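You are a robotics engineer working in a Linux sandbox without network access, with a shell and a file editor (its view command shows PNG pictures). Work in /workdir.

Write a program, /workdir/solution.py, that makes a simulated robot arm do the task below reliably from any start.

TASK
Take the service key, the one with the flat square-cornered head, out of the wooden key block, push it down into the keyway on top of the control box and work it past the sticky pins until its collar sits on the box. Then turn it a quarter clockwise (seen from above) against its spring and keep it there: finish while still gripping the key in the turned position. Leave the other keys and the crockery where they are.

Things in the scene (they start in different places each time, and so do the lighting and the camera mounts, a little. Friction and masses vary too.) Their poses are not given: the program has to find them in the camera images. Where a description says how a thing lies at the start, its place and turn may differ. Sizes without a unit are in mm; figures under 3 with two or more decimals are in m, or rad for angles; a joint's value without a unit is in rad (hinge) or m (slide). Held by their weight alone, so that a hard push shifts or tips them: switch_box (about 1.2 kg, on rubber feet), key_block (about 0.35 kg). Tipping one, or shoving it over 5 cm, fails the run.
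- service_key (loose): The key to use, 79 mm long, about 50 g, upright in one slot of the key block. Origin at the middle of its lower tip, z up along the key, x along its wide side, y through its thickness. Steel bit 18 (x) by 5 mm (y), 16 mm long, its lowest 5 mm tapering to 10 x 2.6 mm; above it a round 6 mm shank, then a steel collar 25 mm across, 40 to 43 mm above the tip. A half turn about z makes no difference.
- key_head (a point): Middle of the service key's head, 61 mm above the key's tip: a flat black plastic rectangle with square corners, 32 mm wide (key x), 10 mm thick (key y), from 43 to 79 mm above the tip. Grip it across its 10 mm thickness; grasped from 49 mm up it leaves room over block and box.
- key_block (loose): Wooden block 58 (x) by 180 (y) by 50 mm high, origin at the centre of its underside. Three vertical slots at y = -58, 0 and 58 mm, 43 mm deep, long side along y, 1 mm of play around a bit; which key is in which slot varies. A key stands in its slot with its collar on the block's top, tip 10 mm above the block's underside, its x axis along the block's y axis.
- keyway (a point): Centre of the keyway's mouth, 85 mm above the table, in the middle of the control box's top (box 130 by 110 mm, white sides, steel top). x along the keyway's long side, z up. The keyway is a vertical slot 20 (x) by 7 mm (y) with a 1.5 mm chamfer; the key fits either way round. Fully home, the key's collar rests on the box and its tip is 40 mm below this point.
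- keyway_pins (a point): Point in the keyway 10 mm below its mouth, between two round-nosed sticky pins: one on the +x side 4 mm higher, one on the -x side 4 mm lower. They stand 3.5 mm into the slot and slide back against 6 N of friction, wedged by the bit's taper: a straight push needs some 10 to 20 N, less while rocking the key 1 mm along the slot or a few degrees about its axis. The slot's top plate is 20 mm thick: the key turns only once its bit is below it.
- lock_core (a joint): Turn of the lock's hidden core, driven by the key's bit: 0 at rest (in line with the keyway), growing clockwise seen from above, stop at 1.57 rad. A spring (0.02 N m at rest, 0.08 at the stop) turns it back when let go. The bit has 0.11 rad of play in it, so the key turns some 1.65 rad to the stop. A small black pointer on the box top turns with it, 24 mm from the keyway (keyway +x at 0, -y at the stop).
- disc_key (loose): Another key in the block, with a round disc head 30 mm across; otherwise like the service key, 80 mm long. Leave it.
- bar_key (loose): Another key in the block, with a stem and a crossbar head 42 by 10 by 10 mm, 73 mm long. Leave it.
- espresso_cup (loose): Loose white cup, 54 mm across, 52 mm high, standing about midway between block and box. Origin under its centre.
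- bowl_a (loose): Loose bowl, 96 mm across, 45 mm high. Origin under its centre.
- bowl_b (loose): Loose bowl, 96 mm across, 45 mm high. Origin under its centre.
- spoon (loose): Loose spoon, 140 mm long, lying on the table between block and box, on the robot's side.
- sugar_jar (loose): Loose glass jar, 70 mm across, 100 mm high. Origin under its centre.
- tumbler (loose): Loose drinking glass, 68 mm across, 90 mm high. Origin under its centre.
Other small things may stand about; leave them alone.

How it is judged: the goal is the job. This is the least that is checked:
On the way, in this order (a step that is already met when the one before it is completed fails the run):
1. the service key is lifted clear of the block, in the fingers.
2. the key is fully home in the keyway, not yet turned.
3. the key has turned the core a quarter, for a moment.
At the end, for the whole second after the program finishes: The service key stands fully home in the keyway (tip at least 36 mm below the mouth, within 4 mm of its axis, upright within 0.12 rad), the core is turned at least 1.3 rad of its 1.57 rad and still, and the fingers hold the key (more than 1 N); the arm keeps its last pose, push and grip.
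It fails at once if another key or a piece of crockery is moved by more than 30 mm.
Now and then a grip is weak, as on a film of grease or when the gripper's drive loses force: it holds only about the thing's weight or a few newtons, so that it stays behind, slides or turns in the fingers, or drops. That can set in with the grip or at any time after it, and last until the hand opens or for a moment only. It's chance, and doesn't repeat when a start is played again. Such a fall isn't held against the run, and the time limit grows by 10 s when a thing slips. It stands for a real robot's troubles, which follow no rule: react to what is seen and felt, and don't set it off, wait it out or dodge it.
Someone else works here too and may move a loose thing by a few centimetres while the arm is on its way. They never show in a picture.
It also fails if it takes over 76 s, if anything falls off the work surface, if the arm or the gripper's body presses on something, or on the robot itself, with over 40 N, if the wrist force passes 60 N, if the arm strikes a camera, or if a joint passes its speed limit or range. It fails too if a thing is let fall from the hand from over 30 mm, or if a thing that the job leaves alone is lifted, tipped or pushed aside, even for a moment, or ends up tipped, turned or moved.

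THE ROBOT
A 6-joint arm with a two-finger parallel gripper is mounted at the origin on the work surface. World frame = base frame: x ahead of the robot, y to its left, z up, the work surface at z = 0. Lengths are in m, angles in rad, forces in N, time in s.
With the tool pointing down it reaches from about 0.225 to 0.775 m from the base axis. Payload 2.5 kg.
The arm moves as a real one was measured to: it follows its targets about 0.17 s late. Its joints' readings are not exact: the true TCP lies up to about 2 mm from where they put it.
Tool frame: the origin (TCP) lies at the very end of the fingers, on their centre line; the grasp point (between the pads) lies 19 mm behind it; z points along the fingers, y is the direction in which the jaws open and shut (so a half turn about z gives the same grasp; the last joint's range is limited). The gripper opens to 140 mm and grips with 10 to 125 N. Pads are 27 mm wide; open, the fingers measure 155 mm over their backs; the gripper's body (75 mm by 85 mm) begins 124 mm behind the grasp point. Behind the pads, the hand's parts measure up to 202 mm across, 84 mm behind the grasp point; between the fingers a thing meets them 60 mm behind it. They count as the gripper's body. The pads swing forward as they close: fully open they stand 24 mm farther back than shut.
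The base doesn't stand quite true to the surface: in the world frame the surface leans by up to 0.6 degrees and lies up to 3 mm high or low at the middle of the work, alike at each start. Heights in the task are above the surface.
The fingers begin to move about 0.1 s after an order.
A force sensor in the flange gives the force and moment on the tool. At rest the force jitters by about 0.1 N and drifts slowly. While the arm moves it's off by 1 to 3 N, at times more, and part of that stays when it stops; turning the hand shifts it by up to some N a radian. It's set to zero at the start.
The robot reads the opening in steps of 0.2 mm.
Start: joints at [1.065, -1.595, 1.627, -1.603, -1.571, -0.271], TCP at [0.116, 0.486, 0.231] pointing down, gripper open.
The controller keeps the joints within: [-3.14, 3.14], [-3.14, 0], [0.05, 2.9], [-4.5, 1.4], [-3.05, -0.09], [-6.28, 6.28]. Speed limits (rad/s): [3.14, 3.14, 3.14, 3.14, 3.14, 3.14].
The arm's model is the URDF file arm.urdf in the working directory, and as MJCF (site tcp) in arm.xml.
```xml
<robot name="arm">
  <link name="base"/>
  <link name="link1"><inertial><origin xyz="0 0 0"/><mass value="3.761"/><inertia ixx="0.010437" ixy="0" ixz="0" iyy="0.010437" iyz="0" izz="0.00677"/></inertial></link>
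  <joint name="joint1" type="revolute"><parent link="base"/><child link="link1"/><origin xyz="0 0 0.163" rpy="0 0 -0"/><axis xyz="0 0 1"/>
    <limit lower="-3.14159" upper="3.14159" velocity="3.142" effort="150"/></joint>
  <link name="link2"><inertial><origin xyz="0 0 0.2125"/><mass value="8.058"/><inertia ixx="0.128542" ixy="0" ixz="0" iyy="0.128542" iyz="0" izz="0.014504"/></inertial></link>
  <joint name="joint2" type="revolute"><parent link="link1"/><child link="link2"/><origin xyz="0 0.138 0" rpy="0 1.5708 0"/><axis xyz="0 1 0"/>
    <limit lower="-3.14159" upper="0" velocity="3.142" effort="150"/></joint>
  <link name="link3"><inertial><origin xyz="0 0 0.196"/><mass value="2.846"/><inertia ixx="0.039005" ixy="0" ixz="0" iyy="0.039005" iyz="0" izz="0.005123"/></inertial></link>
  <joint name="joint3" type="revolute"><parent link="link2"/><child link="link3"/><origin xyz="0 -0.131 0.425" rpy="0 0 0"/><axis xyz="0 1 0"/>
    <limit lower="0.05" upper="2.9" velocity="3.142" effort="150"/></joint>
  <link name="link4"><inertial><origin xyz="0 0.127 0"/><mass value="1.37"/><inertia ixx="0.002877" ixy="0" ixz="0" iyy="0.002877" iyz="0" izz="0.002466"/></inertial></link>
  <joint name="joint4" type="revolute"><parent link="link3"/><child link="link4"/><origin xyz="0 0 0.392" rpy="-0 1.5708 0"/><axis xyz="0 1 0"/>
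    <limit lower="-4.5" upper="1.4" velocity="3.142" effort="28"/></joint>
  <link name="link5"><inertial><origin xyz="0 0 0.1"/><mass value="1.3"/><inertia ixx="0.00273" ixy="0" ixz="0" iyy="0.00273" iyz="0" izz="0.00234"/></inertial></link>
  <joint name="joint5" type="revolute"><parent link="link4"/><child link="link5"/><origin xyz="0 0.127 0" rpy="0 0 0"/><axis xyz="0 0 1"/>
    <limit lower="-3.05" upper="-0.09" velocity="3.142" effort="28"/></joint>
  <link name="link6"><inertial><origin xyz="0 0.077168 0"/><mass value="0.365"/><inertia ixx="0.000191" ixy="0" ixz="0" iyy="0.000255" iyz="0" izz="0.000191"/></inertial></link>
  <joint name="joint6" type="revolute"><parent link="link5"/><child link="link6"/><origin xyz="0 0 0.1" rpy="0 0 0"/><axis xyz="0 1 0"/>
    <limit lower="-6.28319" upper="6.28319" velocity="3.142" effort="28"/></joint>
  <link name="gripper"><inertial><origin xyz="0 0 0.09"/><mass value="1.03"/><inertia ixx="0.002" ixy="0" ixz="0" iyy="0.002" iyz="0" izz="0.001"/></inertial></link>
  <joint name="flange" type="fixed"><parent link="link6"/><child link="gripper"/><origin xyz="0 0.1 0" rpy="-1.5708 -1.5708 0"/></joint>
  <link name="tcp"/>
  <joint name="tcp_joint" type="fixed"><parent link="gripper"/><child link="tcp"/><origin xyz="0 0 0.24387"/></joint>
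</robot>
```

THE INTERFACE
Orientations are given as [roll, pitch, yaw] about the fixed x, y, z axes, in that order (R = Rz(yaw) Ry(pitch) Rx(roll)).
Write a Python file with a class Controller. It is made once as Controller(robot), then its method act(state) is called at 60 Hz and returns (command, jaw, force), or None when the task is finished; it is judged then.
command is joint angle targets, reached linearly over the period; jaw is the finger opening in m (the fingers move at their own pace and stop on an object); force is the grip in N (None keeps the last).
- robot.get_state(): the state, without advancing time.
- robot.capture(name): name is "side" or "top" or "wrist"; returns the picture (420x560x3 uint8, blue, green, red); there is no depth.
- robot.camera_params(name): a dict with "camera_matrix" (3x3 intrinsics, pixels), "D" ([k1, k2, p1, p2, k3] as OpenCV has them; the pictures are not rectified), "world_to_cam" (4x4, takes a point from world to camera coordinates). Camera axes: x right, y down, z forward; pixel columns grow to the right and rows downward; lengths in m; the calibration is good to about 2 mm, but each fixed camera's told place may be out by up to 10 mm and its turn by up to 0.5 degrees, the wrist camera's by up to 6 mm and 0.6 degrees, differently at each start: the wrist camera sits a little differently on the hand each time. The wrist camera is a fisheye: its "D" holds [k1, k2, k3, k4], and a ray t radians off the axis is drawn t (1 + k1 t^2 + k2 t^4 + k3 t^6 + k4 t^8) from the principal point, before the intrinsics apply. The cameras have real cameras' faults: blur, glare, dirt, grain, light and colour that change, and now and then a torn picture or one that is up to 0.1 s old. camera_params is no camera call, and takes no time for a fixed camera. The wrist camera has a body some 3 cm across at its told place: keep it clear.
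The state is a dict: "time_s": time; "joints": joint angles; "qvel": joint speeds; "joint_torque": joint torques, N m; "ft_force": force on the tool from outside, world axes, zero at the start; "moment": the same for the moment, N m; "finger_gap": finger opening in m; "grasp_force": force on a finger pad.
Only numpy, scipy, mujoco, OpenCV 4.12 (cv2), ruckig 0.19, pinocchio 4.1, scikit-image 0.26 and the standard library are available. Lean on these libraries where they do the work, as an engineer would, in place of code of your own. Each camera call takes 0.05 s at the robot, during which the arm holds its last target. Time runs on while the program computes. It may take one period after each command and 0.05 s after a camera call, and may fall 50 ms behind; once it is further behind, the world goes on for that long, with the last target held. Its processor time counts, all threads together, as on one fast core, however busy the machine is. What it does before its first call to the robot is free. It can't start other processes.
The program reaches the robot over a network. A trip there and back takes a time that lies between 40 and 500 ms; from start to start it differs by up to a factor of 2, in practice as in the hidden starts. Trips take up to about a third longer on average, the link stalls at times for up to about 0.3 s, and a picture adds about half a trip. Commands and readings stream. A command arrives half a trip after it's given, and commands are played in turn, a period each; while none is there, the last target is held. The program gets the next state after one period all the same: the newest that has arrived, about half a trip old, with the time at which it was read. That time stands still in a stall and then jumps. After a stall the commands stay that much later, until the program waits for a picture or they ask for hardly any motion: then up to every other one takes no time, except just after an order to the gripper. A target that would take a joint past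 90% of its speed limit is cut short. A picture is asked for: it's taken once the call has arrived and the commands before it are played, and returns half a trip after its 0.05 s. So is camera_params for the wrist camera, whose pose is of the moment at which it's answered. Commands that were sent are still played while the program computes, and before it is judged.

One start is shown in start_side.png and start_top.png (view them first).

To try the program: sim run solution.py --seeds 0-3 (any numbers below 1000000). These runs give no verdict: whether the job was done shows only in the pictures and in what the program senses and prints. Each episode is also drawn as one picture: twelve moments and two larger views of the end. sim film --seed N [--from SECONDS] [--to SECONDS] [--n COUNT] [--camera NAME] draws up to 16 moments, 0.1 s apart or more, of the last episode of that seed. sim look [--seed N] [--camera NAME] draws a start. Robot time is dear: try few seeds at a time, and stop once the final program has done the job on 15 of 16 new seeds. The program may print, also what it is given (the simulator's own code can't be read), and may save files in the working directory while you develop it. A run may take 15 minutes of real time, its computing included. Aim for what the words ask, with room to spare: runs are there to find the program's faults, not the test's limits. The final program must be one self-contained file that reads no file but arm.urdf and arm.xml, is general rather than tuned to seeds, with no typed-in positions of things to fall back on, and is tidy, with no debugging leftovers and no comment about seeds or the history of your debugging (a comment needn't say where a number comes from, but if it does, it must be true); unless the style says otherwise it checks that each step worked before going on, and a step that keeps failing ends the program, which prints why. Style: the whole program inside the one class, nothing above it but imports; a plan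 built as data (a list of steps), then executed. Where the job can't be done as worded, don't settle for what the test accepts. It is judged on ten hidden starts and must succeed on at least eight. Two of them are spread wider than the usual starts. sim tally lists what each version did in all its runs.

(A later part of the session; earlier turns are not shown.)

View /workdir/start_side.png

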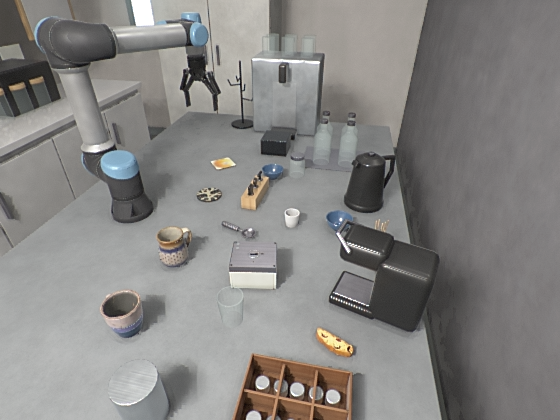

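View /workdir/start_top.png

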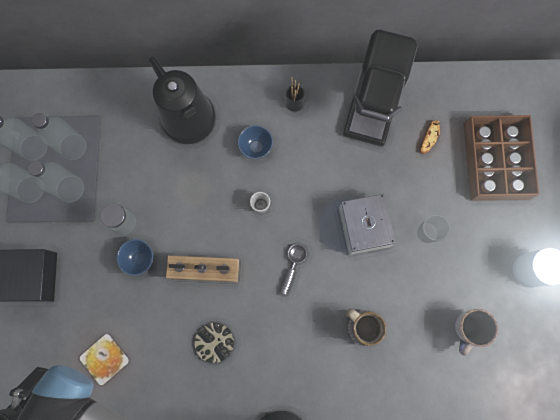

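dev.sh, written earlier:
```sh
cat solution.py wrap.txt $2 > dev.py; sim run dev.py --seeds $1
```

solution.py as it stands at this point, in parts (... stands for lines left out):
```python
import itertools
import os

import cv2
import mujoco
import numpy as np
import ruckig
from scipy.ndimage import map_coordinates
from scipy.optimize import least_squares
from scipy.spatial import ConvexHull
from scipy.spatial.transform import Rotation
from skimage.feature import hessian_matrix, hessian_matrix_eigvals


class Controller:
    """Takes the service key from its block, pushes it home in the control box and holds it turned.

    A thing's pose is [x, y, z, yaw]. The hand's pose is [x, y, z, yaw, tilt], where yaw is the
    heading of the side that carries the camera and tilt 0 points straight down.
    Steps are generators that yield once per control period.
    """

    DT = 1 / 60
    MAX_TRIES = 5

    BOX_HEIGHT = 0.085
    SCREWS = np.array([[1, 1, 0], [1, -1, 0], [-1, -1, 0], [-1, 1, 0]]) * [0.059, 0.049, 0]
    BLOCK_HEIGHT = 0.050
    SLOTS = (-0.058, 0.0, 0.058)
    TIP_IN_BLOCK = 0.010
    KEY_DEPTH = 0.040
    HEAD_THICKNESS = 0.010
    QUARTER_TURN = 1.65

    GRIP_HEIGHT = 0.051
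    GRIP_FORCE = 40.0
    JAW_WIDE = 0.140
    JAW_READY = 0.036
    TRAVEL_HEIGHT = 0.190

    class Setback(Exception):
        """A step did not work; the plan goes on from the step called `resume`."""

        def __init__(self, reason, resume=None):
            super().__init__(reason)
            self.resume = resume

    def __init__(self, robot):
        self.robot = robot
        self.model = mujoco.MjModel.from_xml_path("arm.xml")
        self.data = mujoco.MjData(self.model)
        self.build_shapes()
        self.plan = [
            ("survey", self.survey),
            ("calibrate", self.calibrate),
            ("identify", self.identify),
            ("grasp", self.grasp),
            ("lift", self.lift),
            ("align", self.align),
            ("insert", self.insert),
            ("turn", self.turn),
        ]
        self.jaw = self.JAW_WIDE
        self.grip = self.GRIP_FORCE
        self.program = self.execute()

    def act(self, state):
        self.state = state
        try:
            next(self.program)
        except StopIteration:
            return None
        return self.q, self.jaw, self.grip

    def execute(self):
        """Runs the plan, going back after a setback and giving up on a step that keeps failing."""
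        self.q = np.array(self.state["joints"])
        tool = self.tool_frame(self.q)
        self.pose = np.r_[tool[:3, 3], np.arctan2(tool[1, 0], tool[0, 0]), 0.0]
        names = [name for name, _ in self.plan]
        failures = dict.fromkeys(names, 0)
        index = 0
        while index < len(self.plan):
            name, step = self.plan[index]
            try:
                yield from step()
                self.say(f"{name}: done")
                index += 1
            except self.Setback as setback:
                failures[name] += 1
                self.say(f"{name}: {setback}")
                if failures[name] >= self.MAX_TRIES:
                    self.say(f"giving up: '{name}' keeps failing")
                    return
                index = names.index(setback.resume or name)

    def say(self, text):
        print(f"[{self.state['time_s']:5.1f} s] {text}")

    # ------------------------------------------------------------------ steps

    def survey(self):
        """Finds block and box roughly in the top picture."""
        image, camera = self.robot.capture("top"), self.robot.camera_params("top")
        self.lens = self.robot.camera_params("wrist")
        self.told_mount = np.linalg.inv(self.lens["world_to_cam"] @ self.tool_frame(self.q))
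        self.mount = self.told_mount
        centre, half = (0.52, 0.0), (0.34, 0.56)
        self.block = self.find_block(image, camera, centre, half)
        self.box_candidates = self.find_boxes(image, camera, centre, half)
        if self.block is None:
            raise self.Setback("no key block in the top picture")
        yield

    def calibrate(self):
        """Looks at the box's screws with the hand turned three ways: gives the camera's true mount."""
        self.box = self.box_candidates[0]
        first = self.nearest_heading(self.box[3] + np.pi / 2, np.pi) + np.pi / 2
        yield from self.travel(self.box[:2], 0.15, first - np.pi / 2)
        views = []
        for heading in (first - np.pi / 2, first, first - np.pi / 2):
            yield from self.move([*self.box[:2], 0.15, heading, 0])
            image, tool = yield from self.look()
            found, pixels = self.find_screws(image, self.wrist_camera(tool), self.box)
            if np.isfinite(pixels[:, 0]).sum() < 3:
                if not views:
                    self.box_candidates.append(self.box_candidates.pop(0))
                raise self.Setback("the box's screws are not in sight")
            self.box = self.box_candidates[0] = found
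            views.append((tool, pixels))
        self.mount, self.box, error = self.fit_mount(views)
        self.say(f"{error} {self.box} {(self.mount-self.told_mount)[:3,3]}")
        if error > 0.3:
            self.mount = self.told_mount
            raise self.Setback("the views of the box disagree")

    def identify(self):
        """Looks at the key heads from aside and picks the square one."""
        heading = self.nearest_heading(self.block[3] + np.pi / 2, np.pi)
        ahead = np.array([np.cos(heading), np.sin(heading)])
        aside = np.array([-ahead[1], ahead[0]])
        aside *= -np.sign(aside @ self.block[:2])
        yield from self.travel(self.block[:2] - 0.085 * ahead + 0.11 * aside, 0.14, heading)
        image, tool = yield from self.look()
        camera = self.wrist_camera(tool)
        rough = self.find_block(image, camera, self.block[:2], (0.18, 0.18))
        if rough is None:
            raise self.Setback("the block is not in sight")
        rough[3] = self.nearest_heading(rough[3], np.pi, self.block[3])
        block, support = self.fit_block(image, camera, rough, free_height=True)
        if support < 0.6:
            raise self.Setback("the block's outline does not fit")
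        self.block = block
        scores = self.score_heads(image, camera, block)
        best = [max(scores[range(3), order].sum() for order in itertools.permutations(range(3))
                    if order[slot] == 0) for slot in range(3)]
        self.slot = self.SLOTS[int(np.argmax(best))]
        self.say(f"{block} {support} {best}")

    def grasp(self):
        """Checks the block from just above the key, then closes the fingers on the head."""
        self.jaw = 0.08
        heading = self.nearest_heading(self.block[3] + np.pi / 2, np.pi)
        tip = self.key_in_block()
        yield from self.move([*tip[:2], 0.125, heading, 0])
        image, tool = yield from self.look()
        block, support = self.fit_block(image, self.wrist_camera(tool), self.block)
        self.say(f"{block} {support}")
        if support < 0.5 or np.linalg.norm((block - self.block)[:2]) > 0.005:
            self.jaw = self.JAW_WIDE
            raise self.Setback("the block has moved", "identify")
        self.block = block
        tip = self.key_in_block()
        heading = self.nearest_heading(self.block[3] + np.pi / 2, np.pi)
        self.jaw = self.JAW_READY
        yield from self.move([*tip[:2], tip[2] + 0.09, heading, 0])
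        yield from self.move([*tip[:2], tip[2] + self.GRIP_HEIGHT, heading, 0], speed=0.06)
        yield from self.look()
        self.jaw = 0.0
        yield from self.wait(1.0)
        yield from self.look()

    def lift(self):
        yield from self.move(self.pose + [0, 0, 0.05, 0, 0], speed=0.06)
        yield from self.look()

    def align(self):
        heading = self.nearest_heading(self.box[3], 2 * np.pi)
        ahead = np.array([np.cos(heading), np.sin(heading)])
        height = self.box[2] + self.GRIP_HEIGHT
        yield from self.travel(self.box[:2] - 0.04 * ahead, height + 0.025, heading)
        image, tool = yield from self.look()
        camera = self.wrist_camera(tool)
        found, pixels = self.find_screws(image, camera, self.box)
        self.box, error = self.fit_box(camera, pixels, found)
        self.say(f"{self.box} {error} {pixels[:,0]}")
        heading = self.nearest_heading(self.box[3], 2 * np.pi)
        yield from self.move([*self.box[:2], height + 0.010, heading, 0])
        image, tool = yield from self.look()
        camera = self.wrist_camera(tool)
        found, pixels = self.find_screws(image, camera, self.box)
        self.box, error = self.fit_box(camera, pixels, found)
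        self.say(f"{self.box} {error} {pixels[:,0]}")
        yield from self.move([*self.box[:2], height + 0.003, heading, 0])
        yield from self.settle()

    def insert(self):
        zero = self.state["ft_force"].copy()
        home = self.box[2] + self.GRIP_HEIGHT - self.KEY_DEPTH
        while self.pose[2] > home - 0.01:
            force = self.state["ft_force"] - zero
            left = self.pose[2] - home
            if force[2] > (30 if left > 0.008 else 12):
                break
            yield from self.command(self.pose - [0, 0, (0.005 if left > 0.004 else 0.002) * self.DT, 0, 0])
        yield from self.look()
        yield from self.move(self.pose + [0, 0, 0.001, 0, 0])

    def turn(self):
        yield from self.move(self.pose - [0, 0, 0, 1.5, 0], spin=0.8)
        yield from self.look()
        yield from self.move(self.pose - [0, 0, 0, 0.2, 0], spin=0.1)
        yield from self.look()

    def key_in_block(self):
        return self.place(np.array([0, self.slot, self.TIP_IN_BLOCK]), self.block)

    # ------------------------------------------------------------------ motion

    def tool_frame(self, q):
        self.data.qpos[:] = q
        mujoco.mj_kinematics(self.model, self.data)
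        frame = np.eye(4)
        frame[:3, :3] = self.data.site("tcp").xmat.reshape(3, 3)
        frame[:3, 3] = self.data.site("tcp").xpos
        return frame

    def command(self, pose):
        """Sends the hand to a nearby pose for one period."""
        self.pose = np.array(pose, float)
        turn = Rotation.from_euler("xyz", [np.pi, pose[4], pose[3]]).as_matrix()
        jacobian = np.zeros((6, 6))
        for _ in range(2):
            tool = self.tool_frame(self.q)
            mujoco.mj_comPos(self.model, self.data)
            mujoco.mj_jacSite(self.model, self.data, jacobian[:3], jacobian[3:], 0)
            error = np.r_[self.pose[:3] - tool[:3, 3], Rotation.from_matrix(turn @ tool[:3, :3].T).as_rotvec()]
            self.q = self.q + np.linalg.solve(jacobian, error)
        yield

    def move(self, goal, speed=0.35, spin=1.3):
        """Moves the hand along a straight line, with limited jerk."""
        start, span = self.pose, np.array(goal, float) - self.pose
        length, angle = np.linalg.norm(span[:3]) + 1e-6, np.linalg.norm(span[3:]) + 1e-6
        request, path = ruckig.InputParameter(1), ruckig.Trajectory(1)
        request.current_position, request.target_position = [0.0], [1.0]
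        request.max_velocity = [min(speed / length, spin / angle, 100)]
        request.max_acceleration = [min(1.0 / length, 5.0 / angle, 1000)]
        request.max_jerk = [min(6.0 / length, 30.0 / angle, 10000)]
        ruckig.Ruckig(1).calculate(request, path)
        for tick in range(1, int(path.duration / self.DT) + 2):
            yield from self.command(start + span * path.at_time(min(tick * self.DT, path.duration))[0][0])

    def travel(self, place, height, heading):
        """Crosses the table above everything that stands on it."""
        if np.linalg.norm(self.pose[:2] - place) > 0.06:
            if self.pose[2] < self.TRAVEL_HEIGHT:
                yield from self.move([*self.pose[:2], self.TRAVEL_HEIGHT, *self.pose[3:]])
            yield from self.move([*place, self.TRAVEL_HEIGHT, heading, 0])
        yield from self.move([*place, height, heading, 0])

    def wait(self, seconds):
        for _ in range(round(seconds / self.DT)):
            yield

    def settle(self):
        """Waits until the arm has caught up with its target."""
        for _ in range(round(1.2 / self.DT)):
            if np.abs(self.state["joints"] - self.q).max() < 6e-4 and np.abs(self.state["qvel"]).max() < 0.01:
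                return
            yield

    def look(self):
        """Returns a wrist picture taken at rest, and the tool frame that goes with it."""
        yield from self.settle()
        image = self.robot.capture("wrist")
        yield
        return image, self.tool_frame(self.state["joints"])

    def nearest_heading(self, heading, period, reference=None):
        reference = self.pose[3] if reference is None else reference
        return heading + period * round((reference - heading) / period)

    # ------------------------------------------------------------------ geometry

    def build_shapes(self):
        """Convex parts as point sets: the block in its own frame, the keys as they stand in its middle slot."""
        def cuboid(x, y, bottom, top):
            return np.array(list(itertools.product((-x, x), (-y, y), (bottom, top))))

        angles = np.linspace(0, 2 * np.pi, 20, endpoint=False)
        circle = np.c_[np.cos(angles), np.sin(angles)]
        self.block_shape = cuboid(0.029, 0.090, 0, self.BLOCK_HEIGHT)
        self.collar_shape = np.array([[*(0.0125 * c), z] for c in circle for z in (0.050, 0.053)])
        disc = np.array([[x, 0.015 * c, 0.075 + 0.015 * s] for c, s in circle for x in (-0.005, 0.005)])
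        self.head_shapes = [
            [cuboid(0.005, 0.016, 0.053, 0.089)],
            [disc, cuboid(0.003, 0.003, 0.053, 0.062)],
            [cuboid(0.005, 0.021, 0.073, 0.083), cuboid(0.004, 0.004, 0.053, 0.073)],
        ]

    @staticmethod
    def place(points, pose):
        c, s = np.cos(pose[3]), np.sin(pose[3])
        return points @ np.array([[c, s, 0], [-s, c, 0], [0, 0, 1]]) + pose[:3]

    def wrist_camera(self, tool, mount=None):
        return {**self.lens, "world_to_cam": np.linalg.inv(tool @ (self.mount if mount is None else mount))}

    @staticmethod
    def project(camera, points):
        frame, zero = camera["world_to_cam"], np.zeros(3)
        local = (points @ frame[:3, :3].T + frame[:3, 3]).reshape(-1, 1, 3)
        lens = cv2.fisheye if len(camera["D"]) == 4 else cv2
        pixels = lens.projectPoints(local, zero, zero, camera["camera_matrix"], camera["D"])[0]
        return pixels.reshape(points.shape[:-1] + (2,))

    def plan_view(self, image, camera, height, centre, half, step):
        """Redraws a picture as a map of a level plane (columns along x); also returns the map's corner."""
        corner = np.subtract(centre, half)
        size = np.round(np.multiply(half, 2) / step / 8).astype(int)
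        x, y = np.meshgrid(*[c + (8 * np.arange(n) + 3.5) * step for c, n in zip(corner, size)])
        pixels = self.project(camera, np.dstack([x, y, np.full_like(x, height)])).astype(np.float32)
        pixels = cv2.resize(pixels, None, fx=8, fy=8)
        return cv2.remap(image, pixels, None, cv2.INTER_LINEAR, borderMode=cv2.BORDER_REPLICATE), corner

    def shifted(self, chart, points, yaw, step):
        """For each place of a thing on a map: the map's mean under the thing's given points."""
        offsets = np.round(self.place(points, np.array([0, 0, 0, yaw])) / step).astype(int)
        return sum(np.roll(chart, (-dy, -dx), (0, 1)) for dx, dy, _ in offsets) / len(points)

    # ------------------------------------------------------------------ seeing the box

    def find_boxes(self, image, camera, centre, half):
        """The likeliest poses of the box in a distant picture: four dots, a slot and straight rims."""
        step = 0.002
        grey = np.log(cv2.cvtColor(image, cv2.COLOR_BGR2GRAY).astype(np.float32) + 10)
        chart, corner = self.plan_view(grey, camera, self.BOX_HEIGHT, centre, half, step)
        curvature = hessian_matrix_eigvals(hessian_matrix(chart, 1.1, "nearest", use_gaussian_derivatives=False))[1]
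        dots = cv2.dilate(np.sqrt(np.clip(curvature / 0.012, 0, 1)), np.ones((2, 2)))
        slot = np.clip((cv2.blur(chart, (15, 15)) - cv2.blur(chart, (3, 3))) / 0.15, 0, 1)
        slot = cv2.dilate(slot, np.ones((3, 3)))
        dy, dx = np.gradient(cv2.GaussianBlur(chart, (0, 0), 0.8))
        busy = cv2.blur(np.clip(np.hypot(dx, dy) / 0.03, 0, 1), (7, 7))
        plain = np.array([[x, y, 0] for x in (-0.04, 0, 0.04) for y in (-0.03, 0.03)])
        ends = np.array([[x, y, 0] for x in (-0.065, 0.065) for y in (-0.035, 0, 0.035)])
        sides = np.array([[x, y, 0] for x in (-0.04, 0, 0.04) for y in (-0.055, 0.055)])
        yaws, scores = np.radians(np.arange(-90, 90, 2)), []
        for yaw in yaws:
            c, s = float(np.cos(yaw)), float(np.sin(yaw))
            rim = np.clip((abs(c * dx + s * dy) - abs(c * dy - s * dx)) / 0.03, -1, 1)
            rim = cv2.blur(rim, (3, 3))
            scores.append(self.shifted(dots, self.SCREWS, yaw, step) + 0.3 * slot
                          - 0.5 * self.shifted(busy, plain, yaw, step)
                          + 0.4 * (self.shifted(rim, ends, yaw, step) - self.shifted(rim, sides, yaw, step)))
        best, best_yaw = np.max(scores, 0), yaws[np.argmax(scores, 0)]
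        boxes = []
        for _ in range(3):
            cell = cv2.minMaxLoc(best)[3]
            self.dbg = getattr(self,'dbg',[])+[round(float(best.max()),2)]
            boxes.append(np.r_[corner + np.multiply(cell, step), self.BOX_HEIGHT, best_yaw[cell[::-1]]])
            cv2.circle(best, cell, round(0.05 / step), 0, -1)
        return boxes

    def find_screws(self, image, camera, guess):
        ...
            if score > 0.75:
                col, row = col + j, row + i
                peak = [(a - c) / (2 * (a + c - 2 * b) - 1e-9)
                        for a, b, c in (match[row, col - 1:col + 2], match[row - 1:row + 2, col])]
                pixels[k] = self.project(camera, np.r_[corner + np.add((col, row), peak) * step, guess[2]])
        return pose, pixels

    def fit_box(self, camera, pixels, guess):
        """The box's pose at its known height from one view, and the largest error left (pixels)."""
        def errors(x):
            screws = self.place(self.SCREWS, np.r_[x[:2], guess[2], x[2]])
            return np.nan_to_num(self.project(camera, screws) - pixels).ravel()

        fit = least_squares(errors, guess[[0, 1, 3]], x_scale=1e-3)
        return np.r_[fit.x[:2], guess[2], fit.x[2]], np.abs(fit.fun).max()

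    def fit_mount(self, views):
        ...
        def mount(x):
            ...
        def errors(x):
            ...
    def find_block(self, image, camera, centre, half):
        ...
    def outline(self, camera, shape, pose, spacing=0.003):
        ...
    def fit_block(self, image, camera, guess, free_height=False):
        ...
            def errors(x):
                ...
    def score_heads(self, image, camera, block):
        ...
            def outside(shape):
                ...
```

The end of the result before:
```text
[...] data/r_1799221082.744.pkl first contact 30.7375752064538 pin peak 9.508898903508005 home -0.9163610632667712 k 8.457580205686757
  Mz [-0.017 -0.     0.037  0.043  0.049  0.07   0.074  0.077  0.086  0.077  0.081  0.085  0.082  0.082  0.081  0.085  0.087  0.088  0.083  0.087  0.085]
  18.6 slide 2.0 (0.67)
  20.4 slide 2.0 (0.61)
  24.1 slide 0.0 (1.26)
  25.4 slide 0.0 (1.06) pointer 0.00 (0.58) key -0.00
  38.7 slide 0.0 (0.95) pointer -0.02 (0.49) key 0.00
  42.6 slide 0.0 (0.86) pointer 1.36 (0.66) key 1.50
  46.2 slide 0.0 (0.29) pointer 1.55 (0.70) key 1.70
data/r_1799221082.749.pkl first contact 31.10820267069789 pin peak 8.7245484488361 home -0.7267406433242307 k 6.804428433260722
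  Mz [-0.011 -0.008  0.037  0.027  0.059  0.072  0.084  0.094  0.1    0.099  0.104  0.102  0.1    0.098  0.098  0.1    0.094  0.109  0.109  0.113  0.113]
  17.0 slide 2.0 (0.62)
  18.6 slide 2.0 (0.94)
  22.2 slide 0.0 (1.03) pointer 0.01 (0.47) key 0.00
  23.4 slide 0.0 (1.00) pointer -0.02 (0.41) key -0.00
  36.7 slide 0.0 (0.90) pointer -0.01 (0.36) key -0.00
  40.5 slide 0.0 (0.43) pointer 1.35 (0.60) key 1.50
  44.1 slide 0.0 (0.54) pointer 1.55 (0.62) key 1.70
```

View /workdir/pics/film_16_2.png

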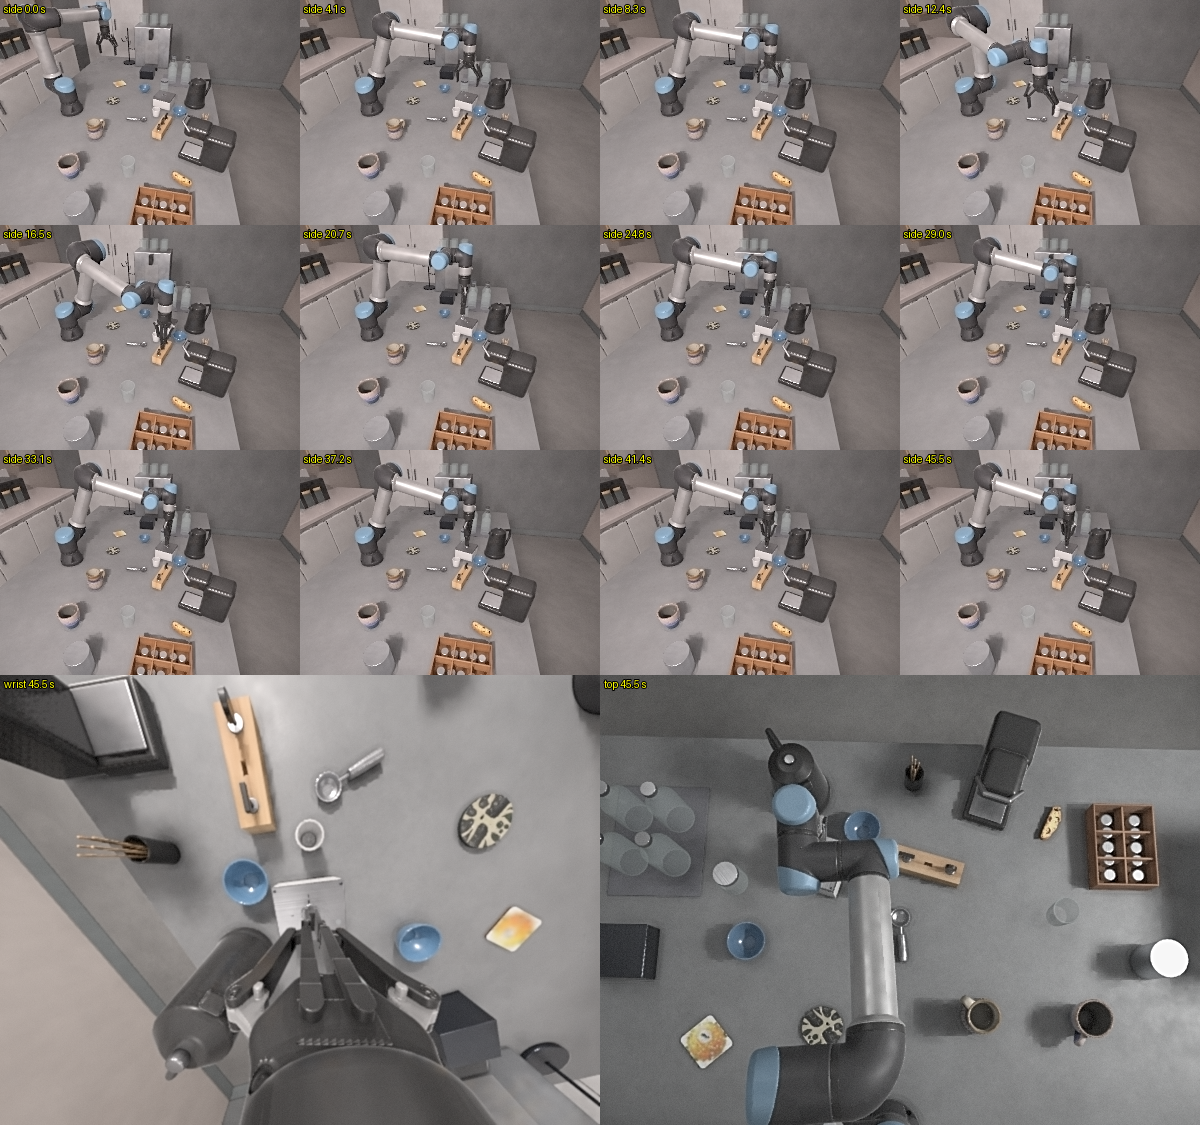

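```bash
cd /workdir; cat > edit.py <<'E'
s=open('solution.py').read()
a=s.index('class Controller:');b=s.index('    # ------------------------------------------------------------------ motion')
head='''import itertools

import cv2
import mujoco
import numpy as np
import ruckig
from scipy.ndimage import gaussian_filter1d, map_coordinates
from scipy.optimize import least_squares
from scipy.spatial import ConvexHull
from scipy.spatial.transform import Rotation
from skimage.feature import hessian_matrix, hessian_matrix_eigvals


'''
body='''class Controller:
    """Takes the service key from its block, pushes it home in the control box and holds it turned.

    A thing's pose is [x, y, z, yaw]. The hand's pose is [x, y, z, yaw, tilt]: yaw is the heading of
    the side that carries the camera, and at tilt 0 the fingers point straight down.
    Steps are generators that yield once per control period and raise Setback when a check fails.
    """

    DT = 1 / 60
    MAX_FAILURES = 5

    # The things (m, rad)
    BOX_HEIGHT = 0.085
    SCREWS = np.array([[1, 1, 0], [1, -1, 0], [-1, -1, 0], [-1, 1, 0]]) * [0.059, 0.049, 0]
    SLOTS = (-0.058, 0.0, 0.058)
    TIP_IN_BLOCK = 0.010
    KEY_LENGTH = 0.079
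    KEY_DEPTH = 0.040
    CORE_STOP = 1.57
    CORE_LAG = 0.14              # how far the core trails the key

    # The hand (m, N)
    GRIP_HEIGHT = 0.051          # fingertips above the key's tip
    GRIP_FORCE = 40.0
    JAW_NARROW, JAW_READY, JAW_WIDE = 0.010, 0.034, 0.070
    CARRY_HEIGHT = 0.175
    STAND_OFF = 0.045            # keeps the fingers out of the camera's view of the box
    STIFFNESS = 13e3             # N/m, of arm and hand pressing down, at their stiffest
    MAX_PUSH = 38.0

    class Setback(Exception):
        """A step did not work. The plan goes on from the step named `resume` (default: the same one)."""

        def __init__(self, reason, resume=None):
            super().__init__(reason)
            self.resume = resume

    def __init__(self, robot):
        self.robot = robot
        self.model = mujoco.MjModel.from_xml_path("arm.xml")
        self.data = mujoco.MjData(self.model)
        self.build_shapes()
        self.plan = [
            ("survey", self.survey),
            ("calibrate", self.calibrate),
            ("identify", self.identify),
            ("approach", self.approach),
            ("grasp", self.grasp),
            ("lift", self.lift),
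            ("align", self.align),
            ("insert", self.insert),
            ("secure", self.secure),
            ("turn", self.turn),
        ]
        self.jaw = self.JAW_NARROW
        self.carrying = False
        self.slide = 0.0         # how far the key has slid down in the fingers
        self.misses = 0          # tries at the keyway that did not go in
        self.program = self.execute()

    def act(self, state):
        self.state = state
        try:
            next(self.program)
        except StopIteration:
            return None
        return self.q, self.jaw, self.GRIP_FORCE

    def execute(self):
        """Runs the plan, going back after a setback and giving up on a step that keeps failing."""
        self.q = np.array(self.state["joints"])
        tool = self.tool_frame(self.q)
        self.pose = np.r_[tool[:3, 3], np.arctan2(tool[1, 0], tool[0, 0]), 0.0]
        self.lens = self.robot.camera_params("wrist")
        self.mount = self.told_mount = np.linalg.inv(self.lens["world_to_cam"] @ tool)
        names = [name for name, _ in self.plan]
        failures = dict.fromkeys(names, 0)
        index = 0
        while index < len(self.plan):
            name, step = self.plan[index]
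            try:
                yield from step()
                self.say(f"{name}: done")
                index += 1
            except self.Setback as setback:
                failures[name] += 1
                self.say(f"{name}: {setback}")
                if failures[name] >= self.MAX_FAILURES:
                    self.say(f"giving up, because '{name}' keeps failing: {setback}")
                    return
                index = names.index(setback.resume or name)

    def say(self, text):
        print(f"[{self.state['time_s']:5.1f} s] {text}")

    # ------------------------------------------------------------------ steps

    def survey(self):
        """Finds block and box roughly in the top picture."""
        yield
        image, camera = self.robot.capture("top"), self.robot.camera_params("top")
        within_reach = (0.52, 0.0), (0.34, 0.56)
        self.block = self.find_block(image, camera, *within_reach)
        if self.block is None:
            raise self.Setback("no key block in the top picture")
        self.box_guesses = self.find_boxes(image, camera, *within_reach)

    def calibrate(self):
        """Looks at the box's screws from three sides, which gives the camera's true mount and the box's pose."""
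        self.box = self.box_guesses[0]
        first = self.nearest_heading(self.box[3] + np.pi / 2, np.pi)
        sense = -np.sign(first)
        views = []
        for heading in first + sense * np.array([0, np.pi / 2, np.pi]):
            yield from self.move([*self.box[:2] - self.STAND_OFF * self.direction(heading), 0.16, heading, 0])
            for _ in range(2):
                image, tool = yield from self.look()
                rough, pixels = self.find_screws(image, self.wrist_camera(tool), self.box)
                if self.count(pixels) >= 3:
                    break
            else:
                if not views:
                    self.box_guesses.append(self.box_guesses.pop(0))
                raise self.Setback("the box's screws are not in sight")
            self.box = self.box_guesses[0] = rough
            views.append((tool, pixels))
        mount, box, error = self.fit_mount(views)
        if error > 0.3:
            raise self.Setback(f"the views of the box disagree by {error:.1f} pixels")
        self.mount = mount
        self.box = max(box, box + [0, 0, 0, np.pi if box[3] < 0 else -np.pi],
                       key=lambda pose: self.read_pointer(image, self.wrist_camera(tool), pose, -0.1, 0.1)[1])
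        self.say(f"DBG {error} {self.box} {[self.count(p) for _,p in views]}")

    def identify(self):
        """Looks at the key heads obliquely, from more than one place if in doubt, and picks the square one."""
        self.jaw = self.JAW_NARROW
        yield from self.rise(0.14)
        evidence, views = np.zeros((3, 3)), 0
        for back, aside in ((0.095, 0.11), (0.075, 0.14), (0.11, 0.08)):
            heading = self.nearest_heading(self.block[3] + np.pi / 2, np.pi)
            across = self.direction(self.block[3])
            sides = [self.block[:2] - back * self.direction(heading) + side * aside * across for side in (-1, 1)]
            inner, outer = sorted(sides, key=np.linalg.norm)
            yield from self.move([*(inner if np.linalg.norm(inner) > 0.24 else outer), 0.14, heading, 0])
            image, tool = yield from self.look()
            camera = self.wrist_camera(tool)
            guess = self.find_block(image, camera, self.block[:2], (0.19, 0.19))
            guess = self.block.copy() if guess is None else guess
            guess[3] = self.nearest_heading(guess[3], np.pi, self.block[3])
            block, support = self.fit_block(image, camera, guess, free_height=True)
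            if support < 0.6 or abs(block[2]) > 0.015:
                continue
            self.block = block
            evidence += self.score_heads(image, camera, block)
            views += 1
            fits = [max(evidence[range(3), order].sum() for order in itertools.permutations(range(3))
                        if order[slot] == 0) for slot in range(3)]
            runner_up, best = np.argsort(fits)[1:]
            self.say(f"DBG {block} {support} {np.round(fits,2)} {evidence[best]/views}")
            if fits[best] - fits[runner_up] > 0.12 and evidence[best, 0] / views > 0.55:
                self.slot = self.SLOTS[best]
                return
        raise self.Setback("the service key is not to be seen in the block")

    def approach(self):
        """Checks the block's place from just above the key, then lowers the open fingers round the head."""
        self.jaw = self.JAW_WIDE
        yield from self.move(self.grasp_pose() + [0, 0, 0.055, 0, 0])
        image, tool = yield from self.look()
        block, support = self.fit_block(image, self.wrist_camera(tool), self.block)
        self.say(f"DBG {block} {support}")
        if support < 0.5 or np.linalg.norm(block[:2] - self.block[:2]) > 0.006:
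            raise self.Setback("the block is not where it was", "identify")
        self.block = block
        self.jaw = self.JAW_READY
        zero = self.state["ft_force"]
        for _ in self.move(self.grasp_pose(), speed=0.05):
            if self.state["ft_force"][2] - zero[2] > 8:
                raise self.Setback("the fingers touched something on the way down", "identify")
            yield

    def grasp(self):
        """Closes the fingers on the head and draws the key a little way out, to see that it comes along."""
        self.jaw = self.JAW_READY
        yield from self.wait_until(lambda: self.state["finger_gap"] > 0.02, 1.5)
        yield from self.move(self.grasp_pose(), speed=0.05)
        yield from self.close()
        if not self.has_key():
            self.jaw = self.JAW_READY
            yield from self.wait_until(lambda: self.state["finger_gap"] > 0.02, 1.5)
            raise self.Setback("the fingers did not close on the key's head", "identify")
        yield from self.move(self.pose + [0, 0, 0.014, 0, 0], speed=0.06)
        image, tool = yield from self.look()
        slide = self.read_slide(image, tool)
        self.say(f"DBG slide {slide}")
        if not self.grip_is_firm() or (slide is not None and slide > 0.005):
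            raise self.Setback("the key slips in the fingers")

    def lift(self):
        """Draws the key straight up out of the block."""
        self.carrying = True
        yield from self.move([*self.pose[:2], self.CARRY_HEIGHT, *self.pose[3:]], speed=0.2)

    def align(self):
        """Carries the key over the keyway, checking there that neither box nor key has shifted."""
        yield from self.rise(self.CARRY_HEIGHT)
        for stand_off in (0.0, self.STAND_OFF, 0.0):
            place = self.box[:2] - stand_off * self.direction(self.box[3])
            yield from self.move([*place, self.CARRY_HEIGHT, self.box[3], 0])
            image, tool = yield from self.look()
            camera = self.wrist_camera(tool)
            rough, pixels = self.find_screws(image, camera, self.box)
            box, error = self.fit_box(camera, pixels, rough)
            shift = np.linalg.norm(self.place(self.SCREWS, box) - self.place(self.SCREWS, self.box), axis=1).max()
            self.say(f"DBG {box} {error} {self.count(pixels)} {shift} slide {self.read_slide(image, tool)}")
            if error < 0.7 and self.count(pixels) >= (2 if shift < 0.003 else 3):
                self.box = box
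                if stand_off == 0 and shift < 0.003:
                    self.slide = self.read_slide(image, tool)
                    return
        raise self.Setback("the box cannot be located with the key in hand")

    def insert(self):
        """Pushes the key down with bounded force, rocking it where it meets resistance, until the collar lands."""
        search = (0, 0.005, -0.005, 0.010, -0.010)[self.misses % 5] * self.direction(self.box[3])
        mouth = self.box[2] + self.GRIP_HEIGHT
        clearance = 0.004 + (0.026 if self.slide is None else max(self.slide, 0))
        yield from self.move([*self.box[:2] + search, mouth + clearance, self.box[3], 0], speed=0.1)
        yield from self.settle()
        self.rest_force, rest_moment = self.state["ft_force"], self.state["moment"]
        goal, touched, rocking = self.pose.copy(), None, 0.0
        lowest, stuck = self.height(), 0.0
        while stuck < 2.0 and lowest > mouth - self.KEY_DEPTH - 0.014:
            height, push = self.height(), self.push()
            if touched is None and push > 3.0:
                touched = height
            past_pins = height < mouth - self.KEY_DEPTH + 0.005 or (touched is not None and touched - height > 0.026)
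            if past_pins and push > (8.0 if height < mouth - self.KEY_DEPTH + 0.002 else 14.0):
                yield from self.move(goal)
                yield from self.ease_off()
                self.carrying = False
                self.say(f"DBG home {self.height()-mouth+self.KEY_DEPTH} touched {touched and touched-height}")
                return
            lowest, stuck = (height, 0.0) if height < lowest - 0.001 else (lowest, stuck + self.DT)

            # The readings come late, so the target never leads them by more than the allowed force would bend the arm.
            allowed = 0.7 * self.MAX_PUSH if past_pins else self.MAX_PUSH
            goal[2] = min(goal[2], max(goal[2] - 0.010 * self.DT, height - (allowed - push) / self.STIFFNESS))

            # The moment shows side forces at the key more cleanly than the force reading does.
            moment = self.state["moment"] - rest_moment
            sideways = np.array([-moment[1], moment[0]]) / 0.28
            goal[:2] += 4e-4 * (sideways - np.clip(sideways, -4, 4)) * self.DT

            rocking += self.DT * ((push > 5.0 and not past_pins) - rocking) / 0.2
            self.rock_phase = getattr(self, "rock_phase", 0.0) + 2 * np.pi * 1.5 * self.DT
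            yield from self.command(goal + [0, 0, 0, 0.05 * rocking * np.sin(self.rock_phase), 0])
        self.misses += 1
        yield from self.move([*goal[:2], mouth + 0.02, goal[3], 0], speed=0.04)
        raise self.Setback("the key does not go home", "align")

    def secure(self):
        """Takes a fresh grip on the seated key if it has slid or the grip is weak."""
        seated = np.r_[self.box[:2], self.box[2] + self.GRIP_HEIGHT - self.KEY_DEPTH, self.box[3], 0]
        turned = abs(self.pose[3] - seated[3]) > 0.2
        if self.grip_is_firm() and not turned and np.linalg.norm(self.pose[:3] - seated[:3]) < 0.003:
            return
        self.say("taking a fresh grip")
        yield from self.move([*self.pose[:3], *seated[3:]], spin=1.0)
        yield from self.settle()
        self.jaw = self.JAW_READY
        yield from self.wait_until(lambda: self.state["finger_gap"] > 0.025, 1.5)
        yield from self.move(seated + [0, 0, 0.002, 0, 0], speed=0.04)
        yield from self.settle()
        self.rest_force = self.state["ft_force"]
        yield from self.close()
        if not self.grip_is_firm():
            raise self.Setback("no firm grip on the seated key")
        while self.push() < 6.0:
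            if self.pose[2] < seated[2] - 0.006:
                raise self.Setback("the key gives way in the fingers")
            yield from self.command(self.pose - [0, 0, 0.003 * self.DT, 0, 0])
        yield from self.ease_off()

    def turn(self):
        """Turns the key clockwise until the pointer stands at the stop."""
        angle = self.CORE_STOP + self.CORE_LAG
        for _ in range(3):
            yield from self.move([*self.pose[:3], self.box[3] - angle, 0], spin=1.0)
            image, tool = yield from self.look()
            camera = self.wrist_camera(tool)
            rough, pixels = self.find_screws(image, camera, self.box)
            box, error = self.fit_box(camera, pixels, rough)
            if self.count(pixels) < 2 or error > 0.7 or np.linalg.norm(box[:2] - self.pose[:2]) > 0.005:
                box = self.box
            core, contrast = self.read_pointer(image, camera, box, -0.2, 1.8)
            self.say(f"the pointer reads {core:.2f} rad")
            self.say(f"DBG {contrast} {box} {self.count(pixels)} {error} {self.push()} {self.state['moment']}")
            if not self.grip_is_firm():
                raise self.Setback("the grip has gone weak", "secure")
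            if contrast < 0.08:
                continue
            if core > self.CORE_STOP - 0.06:
                return
            if core < self.CORE_STOP - 0.2:
                break
            angle += min(self.CORE_STOP - 0.02 - core, 0.05)
        raise self.Setback("the core is not seen at its stop", "secure")

    def grasp_pose(self):
        grip = self.place(np.array([0, self.slot, self.TIP_IN_BLOCK + self.GRIP_HEIGHT]), self.block)
        return np.r_[grip, self.nearest_heading(self.block[3] + np.pi / 2, np.pi), 0]

    # ------------------------------------------------------------------ touch

    def has_key(self):
        return 0.005 < self.state["finger_gap"] < 0.014

    def grip_is_firm(self):
        return self.has_key() and self.state["grasp_force"] > 0.5 * self.GRIP_FORCE

    def push(self):
        return self.state["ft_force"][2] - self.rest_force[2]

    def height(self):
        return self.tool_frame(self.state["joints"])[2, 3]

    def close(self):
        yield from self.settle()
        self.jaw = 0.0
        yield from self.wait_until(lambda: self.state["grasp_force"] > 0.8 * self.GRIP_FORCE, 1.3)

    def ease_off(self):
        """Relaxes a downward push to a light one."""
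        for _ in range(3):
            yield from self.wait_until(lambda: False, 0.5)
            if self.push() < 8.0:
                return
            yield from self.move(self.pose + [0, 0, (self.push() - 3.0) / self.STIFFNESS, 0, 0])

'''
s=head+body+s[b:]
s=s.replace('''        """Sends the hand to a nearby pose for one period."""
''','''        """Sends the hand to a nearby pose for one period."""
        if self.carrying and self.state["finger_gap"] < 0.004:
            self.carrying = False
            raise self.Setback("the key has slipped out of the fingers", "identify")
''').replace('speed=0.35, spin=1.3','speed=0.35, spin=1.5')
a=s.index('    def travel(');b=s.index('    def look(')
s=s[:a]+'''    def rise(self, height):
        if self.pose[2] < height - 0.001:
            yield from self.move([*self.pose[:2], height, *self.pose[3:]], speed=0.2)

    def wait_until(self, condition, seconds):
        for _ in range(round(seconds / self.DT)):
            if condition():
                return
            yield from self.command(self.pose)

    def settle(self):
        """Waits until the arm has caught up with its target."""
        yield from self.wait_until(lambda: np.abs(self.state["joints"] - self.q).max() < 3e-3
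                                   and np.abs(self.state["qvel"]).max() < 0.01, 1.5)

'''+s[b:]
s=s.replace('''    @staticmethod
    def place(''','''    @staticmethod
    def direction(heading):
        return np.array([np.cos(heading), np.sin(heading)])

    @staticmethod
    def place(''').replace("self.BLOCK_HEIGHT","0.050").replace("            self.dbg = getattr(self,'dbg',[])+[round(float(best.max()),2)]\n","")
s=s.replace('''    def fit_box(''','''    @staticmethod
    def count(pixels):
        return np.isfinite(pixels[:, 0]).sum()

    def read_pointer(self, image, camera, box, least, most):
        """The angle, clockwise from the keyway and within given bounds, of the dark pointer, and its contrast."""
        step, flank = 0.01, 14
        angles = np.arange(least - flank * step, most + flank * step, step)
        arc = np.array([[[r * np.cos(a), -r * np.sin(a), 0.001] for r in (0.022, 0.024, 0.026)] for a in angles])
        level = self.brightness(image, camera, self.place(arc, box)).mean(1)
        dip = gaussian_filter1d(np.minimum(level[:-2 * flank], level[2 * flank:]) - level[flank:-flank], 3)
        return angles[flank + dip.argmax()], dip.max()

    def fit_box(''')
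s=s.replace('''    def plan_view(''','''    def brightness(self, image, camera, points):
        """The logarithm of the grey level where given points appear."""
        grey = np.log(cv2.cvtColor(image, cv2.COLOR_BGR2GRAY) + 10.0)
        return map_coordinates(grey.T, np.moveaxis(self.project(camera, points), -1, 0), order=1, mode="nearest")

    def plan_view(''')
s+='''
    def read_slide(self, image, tool):
        """How far the held key has slid down, by the far top edge of its head between the fingers; None if unclear."""
        slides = np.arange(-0.014, 0.030, 0.0005)
        edge = np.array([[[-0.016, y, self.GRIP_HEIGHT - self.KEY_LENGTH + slide] for y in (0, 0.0015, 0.003)]
                         for slide in slides])
        level = self.brightness(image, self.wrist_camera(tool), edge @ tool[:3, :3].T + tool[:3, 3]).mean(1)
        contrast = level[:-8] - level[8:]
        return slides[4 + contrast.argmax()] if contrast.max() > 0.2 else None
'''
open('solution.py','w').write(s)
E
python3 edit.py; mkdir -p old; mv data/r_* old; bash dev.sh 4-11
```

```text
seed 4: ran (33.98 s, 0.33 s of it while the program computed)
  peaks (forces smoothed over 0.04 s; joint_speed as a share of its limit): {'wrist_N': 17.32, 'joint_speed': 0.51}
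  printed:
    data/r_1799221462.531.pkl
    [  0.1 s] survey: done
    [  7.9 s] DBG 0.0735025912704858 [ 0.5482  0.157   0.0834 -0.2946] [np.int64(4), np.int64(4), np.int64(4)]
    [  7.9 s] calibrate: done
    [  9.8 s] DBG [ 0.6623 -0.1833 -0.0059  2.9438] 0.9578947368421052 [2.43 2.65 2.02] [0.9172 0.8265 0.5229]
    [  9.8 s] identify: done
    [ 11.4 s] DBG [ 0.6619 -0.1835 -0.0059  2.9458] 0.879746835443038
    [ 12.7 s] approach: done
    [ 14.5 s] DBG slide -0.0009999999999999887
    [ 14.5 s] grasp: done
    [ 15.4 s] lift: done
    [ 17.6 s] DBG [ 0.5481  0.1571  0.0834 -0.2916] 0.031222223772488178 2 0.0003215399963845271 slide -0.0004999999999999883
    [ 17.6 s] align: done
    [ 26.7 s] DBG home -0.006801182575647831 touched 0.035258417114271745
    [ 26.7 s] insert: done
    [ 26.7 s] taking a fresh grip
    [ 29.8 s] secure: done
    [ 32.6 s] the pointer reads 1.55 rad
    [ 32.6 s] DBG 0.641830002127672 [ 0.5482  0.1569  0.0834 -0.2953] 2 0.11701204487633277 4.619463848235174 [-0.5648  0.4528  0.0425]
    [ 32.6 s] turn: done
seed 5: ran (33.57 s, 0.2 s of it while the program computed)
  peaks (forces smoothed over 0.04 s; joint_speed as a share of its limit): {'wrist_N': 24.98, 'joint_speed': 0.6}
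  printed:
    data/r_1799221462.548.pkl
    [  0.1 s] survey: done
    [  8.8 s] DBG 0.10817629349049646 [ 0.434  -0.1335  0.084  -0.1623] [np.int64(4), np.int64(4), np.int64(4)]
    [  8.8 s] calibrate: done
    [ 11.6 s] DBG [ 0.5601  0.3101 -0.0016  2.8543] 0.9736842105263158 [2.64 2.1  2.39] [0.8721 0.8121 0.6647]
    [ 11.6 s] identify: done
    [ 13.2 s] DBG [ 0.5609  0.3114 -0.0016  2.857 ] 0.9810126582278481
    [ 14.4 s] approach: done
    [ 16.4 s] DBG slide -0.0004999999999999883
    [ 16.4 s] grasp: done
    [ 17.3 s] lift: done
    [ 20.2 s] DBG [ 0.4341 -0.133   0.084  -0.1612] 0.05564515597279751 2 0.0006185682607384173 slide -0.0004999999999999883
    [ 20.2 s] align: done
    [ 29.2 s] DBG home -0.002176963211077916 touched 0.0316111217425456
    [ 29.2 s] insert: done
    [ 29.2 s] secure: done
    [ 32.1 s] the pointer reads 1.56 rad
    [ 32.1 s] DBG 0.4562321339513306 [ 0.4344 -0.134   0.084  -0.1632] 2 0.16544077463242957 3.119242837239193 [-1.0911  0.2035 -0.1231]
    [ 32.1 s] turn: done
seed 6: ran (30.45 s, 0.23 s of it while the program computed)
  peaks (forces smoothed over 0.04 s; joint_speed as a share of its limit): {'wrist_N': 19.98, 'joint_speed': 0.51}
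  printed:
    data/r_1799221462.454.pkl
    [  0.1 s] survey: done
    [  7.7 s] DBG 0.08668504890225344 [ 0.4936  0.2564  0.0869 -0.0893] [np.int64(4), np.int64(4), np.int64(4)]
    [  7.7 s] calibrate: done
    [  9.7 s] DBG [ 0.6799 -0.0609 -0.0018  3.034 ] 0.8842105263157894 [1.92 2.54 2.27] [0.8275 0.7259 0.4509]
    [  9.7 s] identify: done
    [ 11.4 s] DBG [ 0.6798 -0.061  -0.0018  3.0377] 0.8291139240506329
    [ 12.7 s] approach: done
    [ 14.5 s] DBG slide 0.001000000000000013
    [ 14.5 s] grasp: done
    [ 15.4 s] lift: done
    [ 17.7 s] DBG [ 0.4933  0.2569  0.0869 -0.0899] 0.2634147438054697 3 0.0006026158828661382 slide 0.0015000000000000135
    [ 17.7 s] align: done
    [ 26.2 s] DBG home -0.001826520467130173 touched 0.031145039776339506
    [ 26.2 s] insert: done
    [ 26.2 s] secure: done
    [ 29.0 s] the pointer reads 1.56 rad
    [ 29.0 s] DBG 0.5780816868508412 [ 0.4936  0.2562  0.0869 -0.0899] 2 0.08828531137640994 4.396842188597284 [-0.852  -0.0355  0.3361]
    [ 29.0 s] turn: done
seed 7: ran (33.87 s, 0.25 s of it while the program computed)
  peaks (forces smoothed over 0.04 s; joint_speed as a share of its limit): {'wrist_N': 20.25, 'joint_speed': 0.62}
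  printed:
    data/r_1799221462.455.pkl
    [  0.1 s] survey: done
    [  9.2 s] DBG 0.08895196160467066 [ 0.4834 -0.2411  0.0852 -0.1932] [np.int64(4), np.int64(4), np.int64(4)]
    [  9.2 s] calibrate: done
    [ 11.6 s] DBG [ 0.5872  0.108  -0.0014  0.1876] 0.968421052631579 [2.71 2.07 2.48] [0.9009 0.8109 0.5903]
    [ 11.6 s] identify: done
    [ 13.4 s] DBG [ 0.5873  0.1089 -0.0014  0.1922] 0.8526315789473684
    [ 14.7 s] approach: done
    [ 16.7 s] DBG slide 0.003000000000000015
    [ 16.7 s] grasp: done
    [ 17.6 s] lift: done
    [ 19.9 s] DBG [ 0.4835 -0.2408  0.0852 -0.1948] 0.2851131666782294 3 0.0004150917857410675 slide 0.003000000000000015
    [ 19.9 s] align: done
    [ 29.4 s] DBG home -0.0019587476142993235 touched 0.03283174921368123
    [ 29.4 s] insert: done
    [ 29.4 s] secure: done
    [ 32.4 s] the pointer reads 1.55 rad
    [ 32.4 s] DBG 0.6013667548129815 [ 0.4832 -0.2417  0.0852 -0.1938] 2 0.11259067671772982 4.615128442725588 [ 0.2499 -1.1872  0.047 ]
    [ 32.4 s] turn: done
seed 8: ran (29.63 s, 0.3 s of it while the program computed)
  peaks (forces smoothed over 0.04 s; joint_speed as a share of its limit): {'wrist_N': 17.73, 'joint_speed': 0.5}; upsets: ['switch_box was moved 16 mm at 2.6 s']
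  printed:
    data/r_1799221563.660.pkl
    [  0.1 s] survey: done
    [  7.9 s] DBG 0.09661665167745234 [0.5684 0.1347 0.0856 0.202 ] [np.int64(4), np.int64(4), np.int64(4)]
    [  7.9 s] calibrate: done
    [  9.7 s] DBG [ 0.6093 -0.1422 -0.0027  3.0624] 0.8736842105263158 [2.   2.62 2.37] [0.904  0.8238 0.5044]
    [  9.7 s] identify: done
    [ 11.3 s] DBG [ 0.6094 -0.1424 -0.0027  3.066 ] 0.8987341772151899
    [ 12.6 s] approach: done
    [ 14.2 s] DBG slide 0.0015000000000000135
    [ 14.2 s] grasp: done
    [ 15.1 s] lift: done
    [ 17.5 s] DBG [0.5683 0.1349 0.0856 0.2022] 0.0705057060474985 3 0.000257357250770176 slide 0.0015000000000000135
    [ 17.5 s] align: done
    [ 25.4 s] DBG home -0.001901285165460627 touched 0.0317146883960048
    [ 25.4 s] insert: done
    [ 25.4 s] secure: done
    [ 28.2 s] the pointer reads 1.55 rad
    [ 28.2 s] DBG 0.7733783069033006 [0.5685 0.1344 0.0856 0.2002] 2 0.18757618460574577 7.4223797714801 [-0.6633  0.2241  0.1138]
    [ 28.2 s] turn: done
seed 9: ran (33.44 s, 0.19 s of it while the program computed)
  peaks (forces smoothed over 0.04 s; joint_speed as a share of its limit): {'wrist_N': 15.01, 'joint_speed': 0.54}; upsets: ['switch_box was moved 22 mm at 3.5 s']
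  printed:
    data/r_1799221565.037.pkl
    [  0.1 s] survey: done
    [  9.2 s] DBG 0.05544672065700864 [ 0.6286 -0.2326  0.0855  0.1872] [np.int64(4), np.int64(4), np.int64(4)]
    [  9.2 s] calibrate: done
    [ 12.0 s] DBG [ 0.5133  0.2338 -0.0003  0.2419] 1.0 [2.36 2.64 2.1 ] [0.866  0.7747 0.6108]
    [ 12.0 s] identify: done
    [ 13.6 s] DBG [ 0.5138  0.2345 -0.0003  0.2445] 0.879746835443038
    [ 14.9 s] approach: done
    [ 16.8 s] DBG slide 1.214306433183765e-17
    [ 16.8 s] grasp: done
    [ 17.7 s] lift: done
    [ 20.4 s] DBG [ 0.6284 -0.2323  0.0855  0.188 ] 0.07896922094045067 3 0.00040267212198125764 slide 1.214306433183765e-17
    [ 20.4 s] align: done
    [ 29.1 s] DBG home -0.0020184648534805685 touched 0.03125870016595256
    [ 29.1 s] insert: done
    [ 29.1 s] secure: done
    [ 32.0 s] the pointer reads 1.55 rad
    [ 32.0 s] DBG 0.5700093854824886 [ 0.629  -0.2327  0.0855  0.1852] 2 0.15779255460853392 7.314028068138542 [-0.569   0.2554  0.1821]
    [ 32.0 s] turn: done
seed 10: ran (30.6 s, 0.25 s of it while the program computed)
  peaks (forces smoothed over 0.04 s; joint_speed as a share of its limit): {'wrist_N': 15.39, 'joint_speed': 0.5}
  printed:
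    data/r_1799221568.610.pkl
    [  0.1 s] survey: done
    [  8.2 s] DBG 0.06616155008028045 [ 0.6745  0.155   0.084  -0.2511] [np.int64(4), np.int64(4), np.int64(4)]
    [  8.2 s] calibrate: done
    [ 10.3 s] DBG [ 0.6679 -0.1358 -0.0045  0.1977] 0.9789473684210527 [2.18 2.68 2.48] [0.9107 0.8308 0.6678]
    [ 10.3 s] identify: done
    [ 12.0 s] DBG [ 0.668  -0.1355 -0.0045  0.199 ] 0.8860759493670886
    [ 13.3 s] approach: done
    [ 15.0 s] DBG slide -0.0004999999999999883
    [ 15.0 s] grasp: done
    [ 15.9 s] lift: done
    [ 18.0 s] DBG [ 0.6746  0.1556  0.084  -0.2513] 0.0073402168254119715 2 0.0005667738395286269 slide -0.0004999999999999883
    [ 18.0 s] align: done
    [ 26.3 s] DBG home -0.0021565295251605235 touched 0.031051166091841664
    [ 26.3 s] insert: done
    [ 26.3 s] secure: done
    [ 29.2 s] the pointer reads 1.55 rad
    [ 29.2 s] DBG 0.7279612637621913 [ 0.6749  0.1548  0.084  -0.253 ] 2 0.10698137719748502 7.501891937087726 [-0.8014  0.8521  0.0283]
    [ 29.2 s] turn: done
seed 11: ran (36.0 s, 0.23 s of it while the program computed)
  peaks (forces smoothed over 0.04 s; joint_speed as a share of its limit): {'wrist_N': 18.22, 'joint_speed': 0.5}
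  printed:
    data/r_1799221580.722.pkl
    [  0.1 s] survey: done
    [  8.3 s] DBG 0.07108953581488416 [ 0.5872  0.2067  0.0845 -0.3355] [np.int64(4), np.int64(4), np.int64(4)]
    [  8.3 s] calibrate: done
    [ 10.8 s] DBG [ 0.553  -0.2606 -0.0053  2.9118] 0.9842105263157894 [2.62 2.46 2.03] [0.8693 0.8038 0.5338]
    [ 10.8 s] identify: done
    [ 12.5 s] DBG [ 0.5529 -0.2606 -0.0053  2.9148] 0.879746835443038
    [ 13.7 s] approach: done
    [ 15.7 s] DBG slide 1.214306433183765e-17
    [ 15.7 s] grasp: done
    [ 16.6 s] lift: done
    [ 19.1 s] DBG [ 0.5873  0.207   0.0845 -0.3342] 0.13017319859420695 3 0.0003996748406977673 slide 1.214306433183765e-17
    [ 19.1 s] align: done
    [ 28.3 s] DBG home -0.0028632214981414786 touched 0.03133397238585908
    [ 28.3 s] insert: done
    [ 28.3 s] taking a fresh grip
    [ 31.6 s] secure: done
    [ 34.5 s] the pointer reads 1.54 rad
    [ 34.5 s] DBG 0.578653399700957 [ 0.5876  0.2064  0.0845 -0.337 ] 2 0.03684197959773883 6.637321577128471 [-0.6478  0.6985  0.0992]
    [ 34.5 s] turn: done
seed 4 drawn, picture: /workdir/pics/film_24_4.png
seed 5 drawn, picture: /workdir/pics/film_24_5.png
seed 6 drawn, picture: /workdir/pics/film_24_6.png
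seed 7 drawn, picture: /workdir/pics/film_24_7.png
seed 8 drawn, picture: /workdir/pics/film_24_8.png
seed 9 drawn, picture: /workdir/pics/film_24_9.png
seed 10 drawn, picture: /workdir/pics/film_24_10.png
seed 11 drawn, picture: /workdir/pics/film_24_11.png
8 run
```

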